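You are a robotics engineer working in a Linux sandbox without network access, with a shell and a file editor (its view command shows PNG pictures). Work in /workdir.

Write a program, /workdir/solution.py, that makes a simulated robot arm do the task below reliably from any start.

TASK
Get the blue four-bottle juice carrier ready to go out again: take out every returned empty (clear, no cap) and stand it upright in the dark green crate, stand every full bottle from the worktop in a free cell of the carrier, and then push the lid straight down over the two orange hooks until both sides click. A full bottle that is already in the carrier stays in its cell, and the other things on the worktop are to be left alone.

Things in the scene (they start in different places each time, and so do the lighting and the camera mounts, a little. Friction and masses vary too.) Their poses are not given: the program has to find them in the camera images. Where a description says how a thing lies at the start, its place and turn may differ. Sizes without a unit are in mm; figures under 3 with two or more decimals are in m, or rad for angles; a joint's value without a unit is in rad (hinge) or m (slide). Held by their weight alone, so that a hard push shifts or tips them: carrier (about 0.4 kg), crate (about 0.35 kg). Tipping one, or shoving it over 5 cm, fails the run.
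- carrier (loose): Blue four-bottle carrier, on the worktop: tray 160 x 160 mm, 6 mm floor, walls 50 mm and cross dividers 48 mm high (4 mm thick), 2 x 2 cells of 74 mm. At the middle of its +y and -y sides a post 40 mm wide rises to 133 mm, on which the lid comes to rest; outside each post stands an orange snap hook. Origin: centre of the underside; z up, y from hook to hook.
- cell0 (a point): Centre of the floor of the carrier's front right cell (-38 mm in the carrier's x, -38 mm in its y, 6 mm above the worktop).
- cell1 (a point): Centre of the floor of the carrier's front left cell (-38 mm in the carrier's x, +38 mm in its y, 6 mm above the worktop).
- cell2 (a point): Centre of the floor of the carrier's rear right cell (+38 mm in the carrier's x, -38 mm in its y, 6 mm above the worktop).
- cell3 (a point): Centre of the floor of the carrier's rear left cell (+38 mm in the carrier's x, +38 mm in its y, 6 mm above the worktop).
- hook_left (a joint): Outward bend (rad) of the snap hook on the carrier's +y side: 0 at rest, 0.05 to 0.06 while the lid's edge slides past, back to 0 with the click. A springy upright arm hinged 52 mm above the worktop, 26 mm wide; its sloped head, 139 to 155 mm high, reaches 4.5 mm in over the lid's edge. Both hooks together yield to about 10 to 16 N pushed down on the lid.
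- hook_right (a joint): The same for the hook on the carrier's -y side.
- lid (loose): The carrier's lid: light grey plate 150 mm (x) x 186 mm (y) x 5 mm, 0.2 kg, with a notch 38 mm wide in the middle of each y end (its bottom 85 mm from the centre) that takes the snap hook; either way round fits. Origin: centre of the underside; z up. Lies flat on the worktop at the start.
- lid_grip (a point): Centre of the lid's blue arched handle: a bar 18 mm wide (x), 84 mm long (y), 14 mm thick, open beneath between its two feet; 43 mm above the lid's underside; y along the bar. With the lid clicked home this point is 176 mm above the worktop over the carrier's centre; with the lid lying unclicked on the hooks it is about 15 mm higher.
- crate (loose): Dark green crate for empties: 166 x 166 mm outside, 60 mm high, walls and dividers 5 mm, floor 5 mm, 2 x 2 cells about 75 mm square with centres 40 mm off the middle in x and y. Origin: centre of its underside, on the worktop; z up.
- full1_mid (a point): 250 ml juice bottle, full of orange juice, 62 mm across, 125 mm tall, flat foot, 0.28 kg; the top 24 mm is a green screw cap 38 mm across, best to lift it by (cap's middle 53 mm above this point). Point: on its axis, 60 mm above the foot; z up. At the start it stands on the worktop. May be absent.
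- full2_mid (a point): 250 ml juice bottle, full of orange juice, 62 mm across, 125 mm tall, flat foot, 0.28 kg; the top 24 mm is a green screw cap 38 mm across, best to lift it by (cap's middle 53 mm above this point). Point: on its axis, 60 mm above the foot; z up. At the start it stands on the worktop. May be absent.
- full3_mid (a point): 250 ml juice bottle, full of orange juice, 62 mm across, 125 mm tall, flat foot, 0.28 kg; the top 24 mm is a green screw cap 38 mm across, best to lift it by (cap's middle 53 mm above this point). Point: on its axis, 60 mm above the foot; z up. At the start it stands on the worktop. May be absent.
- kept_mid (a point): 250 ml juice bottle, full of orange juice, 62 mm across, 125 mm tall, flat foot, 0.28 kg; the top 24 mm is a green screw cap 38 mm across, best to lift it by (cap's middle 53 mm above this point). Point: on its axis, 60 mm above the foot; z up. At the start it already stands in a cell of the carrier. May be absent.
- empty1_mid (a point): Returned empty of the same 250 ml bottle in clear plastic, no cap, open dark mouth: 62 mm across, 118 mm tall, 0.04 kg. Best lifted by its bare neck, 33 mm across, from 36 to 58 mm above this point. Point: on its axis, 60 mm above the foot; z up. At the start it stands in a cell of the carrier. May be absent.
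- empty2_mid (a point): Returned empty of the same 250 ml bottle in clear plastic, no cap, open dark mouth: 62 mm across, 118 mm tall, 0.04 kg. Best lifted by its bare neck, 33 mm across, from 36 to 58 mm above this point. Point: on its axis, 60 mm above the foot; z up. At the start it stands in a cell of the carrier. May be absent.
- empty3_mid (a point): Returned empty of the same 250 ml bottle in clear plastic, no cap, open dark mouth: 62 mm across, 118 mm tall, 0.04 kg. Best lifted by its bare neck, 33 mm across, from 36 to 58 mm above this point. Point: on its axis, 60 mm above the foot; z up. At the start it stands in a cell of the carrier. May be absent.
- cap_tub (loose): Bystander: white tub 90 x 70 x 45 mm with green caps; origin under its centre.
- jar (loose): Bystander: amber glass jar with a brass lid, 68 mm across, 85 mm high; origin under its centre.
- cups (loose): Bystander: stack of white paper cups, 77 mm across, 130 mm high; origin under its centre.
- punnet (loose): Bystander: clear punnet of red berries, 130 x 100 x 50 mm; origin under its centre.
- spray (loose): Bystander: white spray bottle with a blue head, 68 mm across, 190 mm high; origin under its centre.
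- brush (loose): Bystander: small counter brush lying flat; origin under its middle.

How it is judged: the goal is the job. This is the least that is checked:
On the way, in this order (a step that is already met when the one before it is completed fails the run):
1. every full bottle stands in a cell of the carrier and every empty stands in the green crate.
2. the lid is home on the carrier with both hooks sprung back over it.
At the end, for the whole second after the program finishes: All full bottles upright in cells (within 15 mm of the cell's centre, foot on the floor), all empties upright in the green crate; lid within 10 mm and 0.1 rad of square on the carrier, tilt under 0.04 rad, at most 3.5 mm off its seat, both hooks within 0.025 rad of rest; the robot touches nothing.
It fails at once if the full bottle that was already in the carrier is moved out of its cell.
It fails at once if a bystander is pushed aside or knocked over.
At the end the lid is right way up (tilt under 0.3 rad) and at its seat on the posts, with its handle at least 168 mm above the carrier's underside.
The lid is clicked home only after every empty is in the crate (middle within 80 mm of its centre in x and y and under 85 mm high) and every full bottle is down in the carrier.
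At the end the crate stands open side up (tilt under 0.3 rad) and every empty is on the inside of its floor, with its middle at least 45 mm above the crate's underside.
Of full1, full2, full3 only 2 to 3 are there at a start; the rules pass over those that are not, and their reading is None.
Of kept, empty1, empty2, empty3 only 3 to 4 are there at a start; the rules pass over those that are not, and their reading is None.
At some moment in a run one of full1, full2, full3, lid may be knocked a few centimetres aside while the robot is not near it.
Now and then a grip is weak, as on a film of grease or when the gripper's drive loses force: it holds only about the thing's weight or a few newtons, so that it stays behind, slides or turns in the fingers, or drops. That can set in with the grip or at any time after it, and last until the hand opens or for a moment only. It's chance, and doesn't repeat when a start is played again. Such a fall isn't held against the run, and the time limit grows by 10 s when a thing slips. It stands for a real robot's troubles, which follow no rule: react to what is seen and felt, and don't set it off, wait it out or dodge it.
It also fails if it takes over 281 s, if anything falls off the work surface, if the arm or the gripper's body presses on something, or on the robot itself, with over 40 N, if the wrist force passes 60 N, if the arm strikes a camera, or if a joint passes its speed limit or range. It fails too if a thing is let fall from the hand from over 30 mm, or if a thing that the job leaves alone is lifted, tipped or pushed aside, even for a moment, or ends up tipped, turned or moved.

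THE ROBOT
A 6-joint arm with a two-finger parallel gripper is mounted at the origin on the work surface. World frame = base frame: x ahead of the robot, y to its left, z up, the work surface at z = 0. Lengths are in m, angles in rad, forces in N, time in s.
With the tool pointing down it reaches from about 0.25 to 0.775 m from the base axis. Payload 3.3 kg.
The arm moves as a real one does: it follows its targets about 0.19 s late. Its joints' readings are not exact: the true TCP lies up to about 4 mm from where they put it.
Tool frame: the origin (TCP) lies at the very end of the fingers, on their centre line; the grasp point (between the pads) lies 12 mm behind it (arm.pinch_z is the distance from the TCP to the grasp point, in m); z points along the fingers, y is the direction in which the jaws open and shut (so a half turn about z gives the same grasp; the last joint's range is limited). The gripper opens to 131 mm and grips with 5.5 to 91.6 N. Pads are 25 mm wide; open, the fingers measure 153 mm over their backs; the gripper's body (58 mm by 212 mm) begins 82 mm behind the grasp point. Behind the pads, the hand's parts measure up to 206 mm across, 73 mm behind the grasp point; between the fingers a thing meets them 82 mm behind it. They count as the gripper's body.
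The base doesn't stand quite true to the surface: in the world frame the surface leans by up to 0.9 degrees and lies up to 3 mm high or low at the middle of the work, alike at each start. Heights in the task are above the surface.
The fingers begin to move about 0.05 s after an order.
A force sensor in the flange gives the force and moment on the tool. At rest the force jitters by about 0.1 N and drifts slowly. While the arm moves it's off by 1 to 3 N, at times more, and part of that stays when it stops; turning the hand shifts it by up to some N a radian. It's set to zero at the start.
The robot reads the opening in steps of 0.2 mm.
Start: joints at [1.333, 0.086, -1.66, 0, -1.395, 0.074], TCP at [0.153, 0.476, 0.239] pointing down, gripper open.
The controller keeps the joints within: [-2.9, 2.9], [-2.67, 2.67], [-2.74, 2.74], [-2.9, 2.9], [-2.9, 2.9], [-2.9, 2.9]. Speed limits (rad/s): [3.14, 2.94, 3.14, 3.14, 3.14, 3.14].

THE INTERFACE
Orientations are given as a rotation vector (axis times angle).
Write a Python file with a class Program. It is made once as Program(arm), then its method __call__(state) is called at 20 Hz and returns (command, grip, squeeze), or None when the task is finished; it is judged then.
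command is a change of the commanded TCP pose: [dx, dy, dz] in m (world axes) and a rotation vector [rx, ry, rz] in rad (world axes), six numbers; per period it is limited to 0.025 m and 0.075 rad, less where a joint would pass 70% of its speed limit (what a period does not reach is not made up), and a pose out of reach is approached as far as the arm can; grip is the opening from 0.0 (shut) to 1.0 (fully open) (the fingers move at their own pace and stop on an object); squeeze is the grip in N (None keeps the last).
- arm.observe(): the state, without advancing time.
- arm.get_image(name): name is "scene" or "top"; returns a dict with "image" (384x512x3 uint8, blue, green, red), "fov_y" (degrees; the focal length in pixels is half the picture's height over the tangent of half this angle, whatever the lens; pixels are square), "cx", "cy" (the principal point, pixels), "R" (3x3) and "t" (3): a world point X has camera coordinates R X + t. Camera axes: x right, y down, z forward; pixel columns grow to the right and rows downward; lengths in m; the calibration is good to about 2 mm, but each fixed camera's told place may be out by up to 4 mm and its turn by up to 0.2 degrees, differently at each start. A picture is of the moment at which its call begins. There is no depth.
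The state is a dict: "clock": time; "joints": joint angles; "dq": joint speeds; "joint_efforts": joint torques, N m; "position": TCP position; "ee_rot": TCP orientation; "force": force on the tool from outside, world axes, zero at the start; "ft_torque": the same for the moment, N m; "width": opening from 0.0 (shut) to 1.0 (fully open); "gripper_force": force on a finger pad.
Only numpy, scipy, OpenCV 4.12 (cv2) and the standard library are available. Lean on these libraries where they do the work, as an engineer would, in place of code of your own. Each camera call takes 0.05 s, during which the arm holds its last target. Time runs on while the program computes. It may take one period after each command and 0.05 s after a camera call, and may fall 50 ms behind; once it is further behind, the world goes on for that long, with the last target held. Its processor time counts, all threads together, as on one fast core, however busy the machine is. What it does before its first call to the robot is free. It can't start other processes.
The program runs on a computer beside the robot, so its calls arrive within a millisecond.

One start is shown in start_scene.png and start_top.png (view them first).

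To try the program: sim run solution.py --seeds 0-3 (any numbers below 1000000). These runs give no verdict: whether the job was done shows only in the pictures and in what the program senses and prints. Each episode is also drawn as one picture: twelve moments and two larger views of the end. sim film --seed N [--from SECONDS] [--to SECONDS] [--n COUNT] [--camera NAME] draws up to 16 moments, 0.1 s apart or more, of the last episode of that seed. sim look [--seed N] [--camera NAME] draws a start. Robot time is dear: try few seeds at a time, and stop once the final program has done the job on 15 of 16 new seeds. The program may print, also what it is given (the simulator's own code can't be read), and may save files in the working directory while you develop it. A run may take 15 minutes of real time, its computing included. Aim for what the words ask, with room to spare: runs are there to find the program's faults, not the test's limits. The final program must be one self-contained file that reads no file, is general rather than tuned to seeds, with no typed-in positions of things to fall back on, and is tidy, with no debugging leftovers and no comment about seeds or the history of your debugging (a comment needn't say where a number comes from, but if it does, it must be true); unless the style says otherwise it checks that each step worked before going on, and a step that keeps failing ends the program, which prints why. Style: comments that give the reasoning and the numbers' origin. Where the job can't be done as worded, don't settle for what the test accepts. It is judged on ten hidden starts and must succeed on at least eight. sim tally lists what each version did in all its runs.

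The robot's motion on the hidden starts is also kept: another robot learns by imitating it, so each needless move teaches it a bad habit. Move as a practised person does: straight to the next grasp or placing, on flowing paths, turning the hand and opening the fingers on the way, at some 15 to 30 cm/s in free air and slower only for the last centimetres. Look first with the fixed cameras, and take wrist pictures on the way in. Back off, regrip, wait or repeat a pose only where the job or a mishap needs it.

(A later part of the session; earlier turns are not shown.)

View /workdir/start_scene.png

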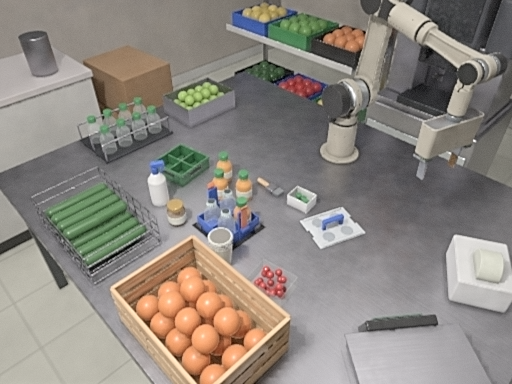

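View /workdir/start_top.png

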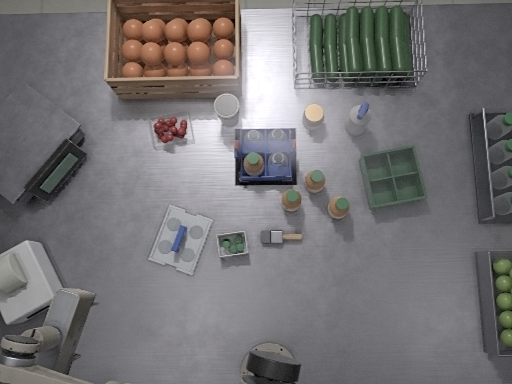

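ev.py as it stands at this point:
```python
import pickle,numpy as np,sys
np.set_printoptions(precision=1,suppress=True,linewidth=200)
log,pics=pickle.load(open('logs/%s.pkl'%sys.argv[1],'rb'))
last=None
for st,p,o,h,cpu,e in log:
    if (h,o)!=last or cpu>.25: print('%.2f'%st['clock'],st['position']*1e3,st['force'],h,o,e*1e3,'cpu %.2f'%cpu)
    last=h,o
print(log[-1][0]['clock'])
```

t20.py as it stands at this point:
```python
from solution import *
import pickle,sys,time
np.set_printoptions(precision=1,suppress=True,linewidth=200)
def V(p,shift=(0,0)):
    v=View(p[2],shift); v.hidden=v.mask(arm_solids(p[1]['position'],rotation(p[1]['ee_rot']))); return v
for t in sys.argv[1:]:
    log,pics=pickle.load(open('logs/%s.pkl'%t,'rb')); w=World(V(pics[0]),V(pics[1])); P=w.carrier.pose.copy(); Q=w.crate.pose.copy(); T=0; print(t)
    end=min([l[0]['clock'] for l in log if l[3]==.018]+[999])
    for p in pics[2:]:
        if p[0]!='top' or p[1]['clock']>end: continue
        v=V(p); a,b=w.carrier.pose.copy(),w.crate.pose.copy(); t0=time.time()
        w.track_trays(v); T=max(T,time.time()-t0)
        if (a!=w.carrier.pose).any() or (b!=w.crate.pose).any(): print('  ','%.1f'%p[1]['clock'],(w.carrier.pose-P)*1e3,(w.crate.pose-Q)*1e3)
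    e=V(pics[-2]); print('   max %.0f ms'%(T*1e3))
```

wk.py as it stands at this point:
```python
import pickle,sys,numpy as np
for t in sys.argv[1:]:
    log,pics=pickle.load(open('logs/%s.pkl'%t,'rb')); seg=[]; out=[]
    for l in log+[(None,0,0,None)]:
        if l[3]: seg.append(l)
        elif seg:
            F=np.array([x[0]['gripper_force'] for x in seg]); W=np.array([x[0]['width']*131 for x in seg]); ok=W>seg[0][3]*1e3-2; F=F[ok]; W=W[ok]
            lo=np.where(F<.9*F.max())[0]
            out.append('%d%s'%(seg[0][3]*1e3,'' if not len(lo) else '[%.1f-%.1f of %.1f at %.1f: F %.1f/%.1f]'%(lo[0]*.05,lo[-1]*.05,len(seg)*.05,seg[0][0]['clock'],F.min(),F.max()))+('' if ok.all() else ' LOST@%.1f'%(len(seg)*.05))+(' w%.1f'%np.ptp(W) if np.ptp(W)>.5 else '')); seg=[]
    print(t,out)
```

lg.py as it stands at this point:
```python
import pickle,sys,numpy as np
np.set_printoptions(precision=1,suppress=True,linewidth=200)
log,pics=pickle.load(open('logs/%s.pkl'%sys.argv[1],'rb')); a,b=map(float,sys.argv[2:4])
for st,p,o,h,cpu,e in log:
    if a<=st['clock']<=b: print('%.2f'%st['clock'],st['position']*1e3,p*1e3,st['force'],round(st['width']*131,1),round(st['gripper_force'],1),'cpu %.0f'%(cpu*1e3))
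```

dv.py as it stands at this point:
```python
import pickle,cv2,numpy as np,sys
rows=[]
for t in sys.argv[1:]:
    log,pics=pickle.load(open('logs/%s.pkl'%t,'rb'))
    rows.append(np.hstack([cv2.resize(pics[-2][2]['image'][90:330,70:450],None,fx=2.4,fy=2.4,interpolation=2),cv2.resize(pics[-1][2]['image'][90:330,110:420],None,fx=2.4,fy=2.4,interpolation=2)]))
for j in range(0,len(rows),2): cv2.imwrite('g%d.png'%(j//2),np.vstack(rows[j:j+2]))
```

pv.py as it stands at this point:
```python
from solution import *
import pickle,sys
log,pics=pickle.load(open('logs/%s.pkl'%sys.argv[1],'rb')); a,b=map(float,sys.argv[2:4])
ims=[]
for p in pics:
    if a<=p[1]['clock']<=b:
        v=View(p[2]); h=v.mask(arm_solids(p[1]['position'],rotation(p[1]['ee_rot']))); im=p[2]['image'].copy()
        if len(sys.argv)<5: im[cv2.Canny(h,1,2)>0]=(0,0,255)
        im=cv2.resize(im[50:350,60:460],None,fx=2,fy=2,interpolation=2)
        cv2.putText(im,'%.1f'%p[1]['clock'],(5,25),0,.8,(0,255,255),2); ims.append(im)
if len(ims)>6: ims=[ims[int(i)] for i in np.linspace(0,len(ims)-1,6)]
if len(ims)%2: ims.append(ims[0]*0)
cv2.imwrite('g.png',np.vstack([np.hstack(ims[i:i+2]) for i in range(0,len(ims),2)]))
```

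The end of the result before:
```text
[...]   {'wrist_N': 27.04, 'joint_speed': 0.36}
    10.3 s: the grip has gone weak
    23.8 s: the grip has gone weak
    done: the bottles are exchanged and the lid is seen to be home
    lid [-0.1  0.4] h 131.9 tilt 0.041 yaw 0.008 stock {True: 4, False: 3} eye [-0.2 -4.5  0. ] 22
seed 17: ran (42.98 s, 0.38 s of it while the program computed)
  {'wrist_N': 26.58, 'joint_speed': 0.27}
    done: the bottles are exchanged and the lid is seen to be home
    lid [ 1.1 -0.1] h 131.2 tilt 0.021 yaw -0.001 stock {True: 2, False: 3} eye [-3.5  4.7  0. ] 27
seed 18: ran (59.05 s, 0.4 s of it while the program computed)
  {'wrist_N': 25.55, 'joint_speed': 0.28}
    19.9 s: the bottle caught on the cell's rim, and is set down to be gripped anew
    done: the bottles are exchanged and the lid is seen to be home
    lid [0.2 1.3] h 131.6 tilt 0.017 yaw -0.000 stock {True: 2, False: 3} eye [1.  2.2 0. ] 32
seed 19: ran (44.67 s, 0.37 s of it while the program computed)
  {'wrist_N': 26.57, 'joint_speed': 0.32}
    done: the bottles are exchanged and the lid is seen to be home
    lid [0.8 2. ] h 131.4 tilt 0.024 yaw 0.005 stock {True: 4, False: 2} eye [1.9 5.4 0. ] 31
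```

```bash
cd /workdir && python ev.py s18 | head -22; python t20.py s16 s17 s18 s19; python wk.py s18; python lg.py s18 10 15 | awk 'NR%2'; python dv.py s16 s17 s18 s19; python pv.py s18 9 16 n
```

View /workdir/g.png

```text
0.00 [153.3 475.7 238.1] [0. 0. 0.] None 0.06 [1.4 2.4 0. ] cpu 0.41
4.12 [ 489.4 -231.2  105.4] [-0.3 -0.1 -0.2] None 0.0 [2.1 2.7 0. ] cpu 0.00
4.37 [ 489.8 -231.4  104. ] [-0.1 -0.6  4.5] 0.038 0.0 [2.1 2.7 0. ] cpu 0.01
8.17 [686.4 106.1 112.4] [-0.1  0.2 -2.6] None 0.06 [2.1 2.7 0. ] cpu 0.00
9.97 [669.6  32.3 112.3] [ 0.1 -0.2  1. ] None 0.0 [1.9 2.  0. ] cpu 0.00
10.27 [670.1  32.3 111.1] [-0.5 -0.2  2.8] 0.033 0.0 [1.7 2.2 0. ] cpu 0.01
19.72 [ 232.6 -170.8  105.9] [ 0.4 -0.5  0.1] None 0.06 [1.7 1.7 0. ] cpu 0.00
23.37 [ 233.1 -172.2  105.3] [-0.6 -0.5 -0. ] None 0.0 [1.6 1.9 0. ] cpu 0.00
23.67 [ 233.4 -172.   104. ] [-1.4  0.1  5. ] 0.033 0.0 [1.5 1.9 0. ] cpu 0.01
28.12 [532.  268.5 112.1] [-0.4 -0.5 -0.1] None 0.06 [1.5 1.9 0. ] cpu 0.00
30.52 [592.2  43.5 112.3] [ 0.3 -1.2 -0.6] None 0.0 [1.5 2.  0. ] cpu 0.00
30.82 [592.6  43.3 111.1] [-0.6 -0.1  2.8] 0.033 0.0 [1.3 2.1 0. ] cpu 0.01
34.12 [613.3 269.7 112.2] [-0.5 -0.7  0.3] None 0.06 [1.3 2.1 0. ] cpu 0.00
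36.22 [610.6 118.8 112.8] [ 0.4 -0.1 -0.3] None 0.0 [1.3 2.1 0. ] cpu 0.00
36.52 [611.1 118.6 111.5] [-0.7  0.1  3.4] 0.033 0.0 [1.3 2.  0. ] cpu 0.01
39.97 [611.3 349.9 112.8] [ 0.6 -0.9 -0. ] None 0.06 [1.3 2.  0. ] cpu 0.00
43.02 [ 564.7 -105.7  105.5] [0.  0.4 0.1] None 0.0 [1.3 2.7 0. ] cpu 0.00
43.27 [ 565.1 -106.2  104.4] [ 0.  -0.4  2.9] 0.038 0.0 [1.3 2.7 0. ] cpu 0.01
46.37 [588.2  39.5 112.1] [ 0.4  0.7 -2.7] None 0.06 [1.3 2.7 0. ] cpu 0.00
46.52 [588.7  39.5 111.9] [0.2 0.5 0.2] None 0.07 [1.2 2.6 0. ] cpu 0.03
50.32 [ 537.9 -402.2   31.6] [ 2.6  2.2 -0.4] None 0.0 [1.2 2.6 0. ] cpu 0.00
50.72 [ 538.  -402.3   29.9] [2.8 1.3 4.7] 0.018 0.0 [1.2 2.6 0. ] cpu 0.01
s16
   max 20 ms
s17
   max 23 ms
s18
   14.0 [ -5.6  -9.2 -44.4] [0. 0. 0.]
   30.6 [ -5.6  -9.2 -44.4] [  2.   -1.6 -12.2]
   max 48 ms
s19
   max 27 ms
s18 ['38', '33', '33', '33', '33', '38', '18']
10.02 [669.8  32.3 111.7] [669.7  32.3 109.9] [ 0.4 -0.3  0.4] 60.0 0.0 cpu 25
10.17 [670.1  32.3 111.2] [669.7  32.3 109.9] [-0.3 -0.1  0.9] 34.7 0.1 cpu 0
10.27 [670.1  32.3 111.1] [669.7  32.3 110.1] [-0.5 -0.2  2.8] 32.7 10.0 cpu 6
10.37 [670.1  32.3 111.1] [669.7  32.3 113.2] [-0.4 -0.   2.7] 32.7 10.0 cpu 0
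10.47 [670.1  32.3 111.1] [669.7  32.3 123.1] [-0.4 -0.2  2.7] 32.7 10.0 cpu 0
10.57 [669.6  32.3 111.1] [669.7  32.3 141.1] [ 0.9 -0.1  0.4] 32.7 10.0 cpu 0
10.67 [666.6  32.  116.3] [669.7  32.3 165.6] [ 0.1  0.6 -2.6] 32.7 10.0 cpu 0
10.77 [667.6  32.1 133.6] [669.7  32.3 192.5] [ 0.4 -0.5 -1.8] 32.7 10.0 cpu 0
10.87 [669.1  32.2 157.3] [669.7  32.3 219.2] [ 2.5 -0.1 -0.5] 32.7 10.0 cpu 0
10.97 [669.7  32.3 182.9] [669.4  33.7 242.7] [ 0.6 -0.5 -2.6] 32.7 10.0 cpu 0
11.07 [670.1  32.3 208.6] [667.   43.2 260.7] [ 0.7 -0.8 -0.5] 32.7 10.0 cpu 0
11.17 [670.1  32.8 232.2] [662.5  61.7 272.8] [ 1.  -2.9  0.6] 32.7 10.0 cpu 0
11.27 [668.4  39.8 251.3] [656.5  86.4 278.9] [ 1.4 -1.9  1.4] 32.7 10.0 cpu 0
11.37 [664.6  55.7 265.1] [650.2 112.5 280.2] [-0.4 -3.9  1.4] 32.7 10.0 cpu 1
11.47 [659.2  78.6 273.6] [643.8 138.8 280.2] [-0.2  0.6  1.2] 32.7 10.0 cpu 0
11.57 [653.8 103.8 278.4] [637.4 165.  280.2] [1.2 1.1 1.8] 32.7 10.0 cpu 0
11.67 [648.6 130.  281.3] [631.  191.2 280.2] [0.  0.2 2.3] 32.7 10.0 cpu 0
11.77 [642.4 156.2 282.1] [624.6 217.4 278.6] [1.4 0.8 0.8] 32.7 10.0 cpu 0
11.87 [635.3 182.2 282.1] [618.7 241.8 272.2] [-0.1  0.2  0.1] 32.7 10.0 cpu 0
11.97 [627.5 207.6 281.5] [614.3 259.7 259.7] [-0.7 -0.   0.4] 32.7 10.0 cpu 0
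12.07 [621.1 231.2 277.7] [612.2 268.6 241.3] [ 0.3 -0.4  1.1] 32.7 10.0 cpu 0
12.17 [618.2 250.9 268. ] [611.9 269.7 217.8] [0.9 0.7 0.4] 32.7 10.0 cpu 0
12.27 [615.2 262.3 249.2] [611.9 269.7 194.2] [-1.6  0.3  0.5] 32.7 10.0 cpu 0
12.37 [613.5 266.9 227.1] [611.9 269.7 177.3] [-0.5 -0.5 -1.6] 32.7 10.0 cpu 0
12.47 [612.7 268.3 205.3] [611.9 269.7 167.2] [-1.2  0.3 -1.2] 32.7 10.0 cpu 0
12.57 [612.2 268.5 187.5] [611.9 269.7 160.1] [-0.3 -0.4 -2.4] 32.7 10.0 cpu 0
12.67 [612.3 268.9 174.7] [611.9 269.7 153.1] [ 0.5  0.2 -1.8] 32.7 10.0 cpu 0
12.77 [612.6 269.4 165.5] [611.9 269.7 165.5] [-2.5  3.9 13.5] 32.5 10.1 cpu 1
12.87 [613.3 270.9 161.7] [611.9 269.7 166.6] [0.5 1.4 9.9] 32.7 10.0 cpu 0
12.97 [613.1 270.9 161.6] [611.9 269.7 172.2] [0.7 0.1 6.5] 32.7 10.0 cpu 0
13.07 [611.4 270.  162.5] [611.9 269.7 181.7] [ 0.6 -0.8 -0.8] 32.7 10.0 cpu 0
13.17 [610.5 269.5 166.9] [611.9 269.7 191.7] [-0.7 -1.5 -2. ] 32.7 10.0 cpu 0
13.27 [611.1 269.8 176.5] [611.9 269.7 206.7] [ 0.  -0.1 -0.1] 32.7 10.0 cpu 144
13.42 [612.2 270.3 193.8] [611.9 269.7 219.2] [ 0.6  0.  -0.7] 32.7 10.0 cpu 0
13.57 [612.  270.3 209.4] [611.9 269.7 231.7] [ 0.  -0.1 -0.7] 32.7 10.0 cpu 0
13.67 [612.  270.3 219. ] [611.9 269.7 243.4] [-0.  -1.3 -0.2] 32.7 10.0 cpu 98
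13.82 [612.2 270.4 233.7] [611.9 269.7 245.4] [-0.5 -0.7 -0.5] 32.7 10.0 cpu 0
13.92 [612.3 270.4 240.7] [611.9 269.7 245.5] [1.1 0.2 0.1] 32.7 10.0 cpu 0
14.12 [611.8 270.2 244.9] [611.9 269.7 246.6] [ 0.2 -1.3 -0.4] 32.7 10.0 cpu 0
14.22 [611.6 270.1 245.3] [611.9 269.7 252.8] [ 0.3 -1.3 -0.6] 32.7 10.0 cpu 0
14.32 [611.5 270.  247. ] [611.9 269.7 266.6] [-0.3 -1.5 -0.9] 32.7 10.0 cpu 0
14.42 [611.2 269.9 252.8] [610.1 267.5 285.6] [-0.6 -0.1 -1.4] 32.7 10.0 cpu 1
14.52 [611.2 269.9 265.1] [602.4 258.6 302.2] [ 0.9 -1.6 -0.3] 32.7 10.0 cpu 0
14.62 [609.3 268.6 281.5] [588.8 242.8 313. ] [-0.6  2.  -0.6] 32.7 10.0 cpu 0
14.72 [603.8 261.6 298.2] [571.8 223.  317.8] [-1.  -1.3 -1.9] 32.7 10.0 cpu 0
14.82 [593.7 248.1 311.9] [554.2 202.6 318.6] [0.4 1.1 0.5] 32.7 10.0 cpu 0
14.92 [577.  228.6 319.3] [536.6 182.2 318.6] [ 1.1 -1.  -1.2] 32.7 10.0 cpu 0
```

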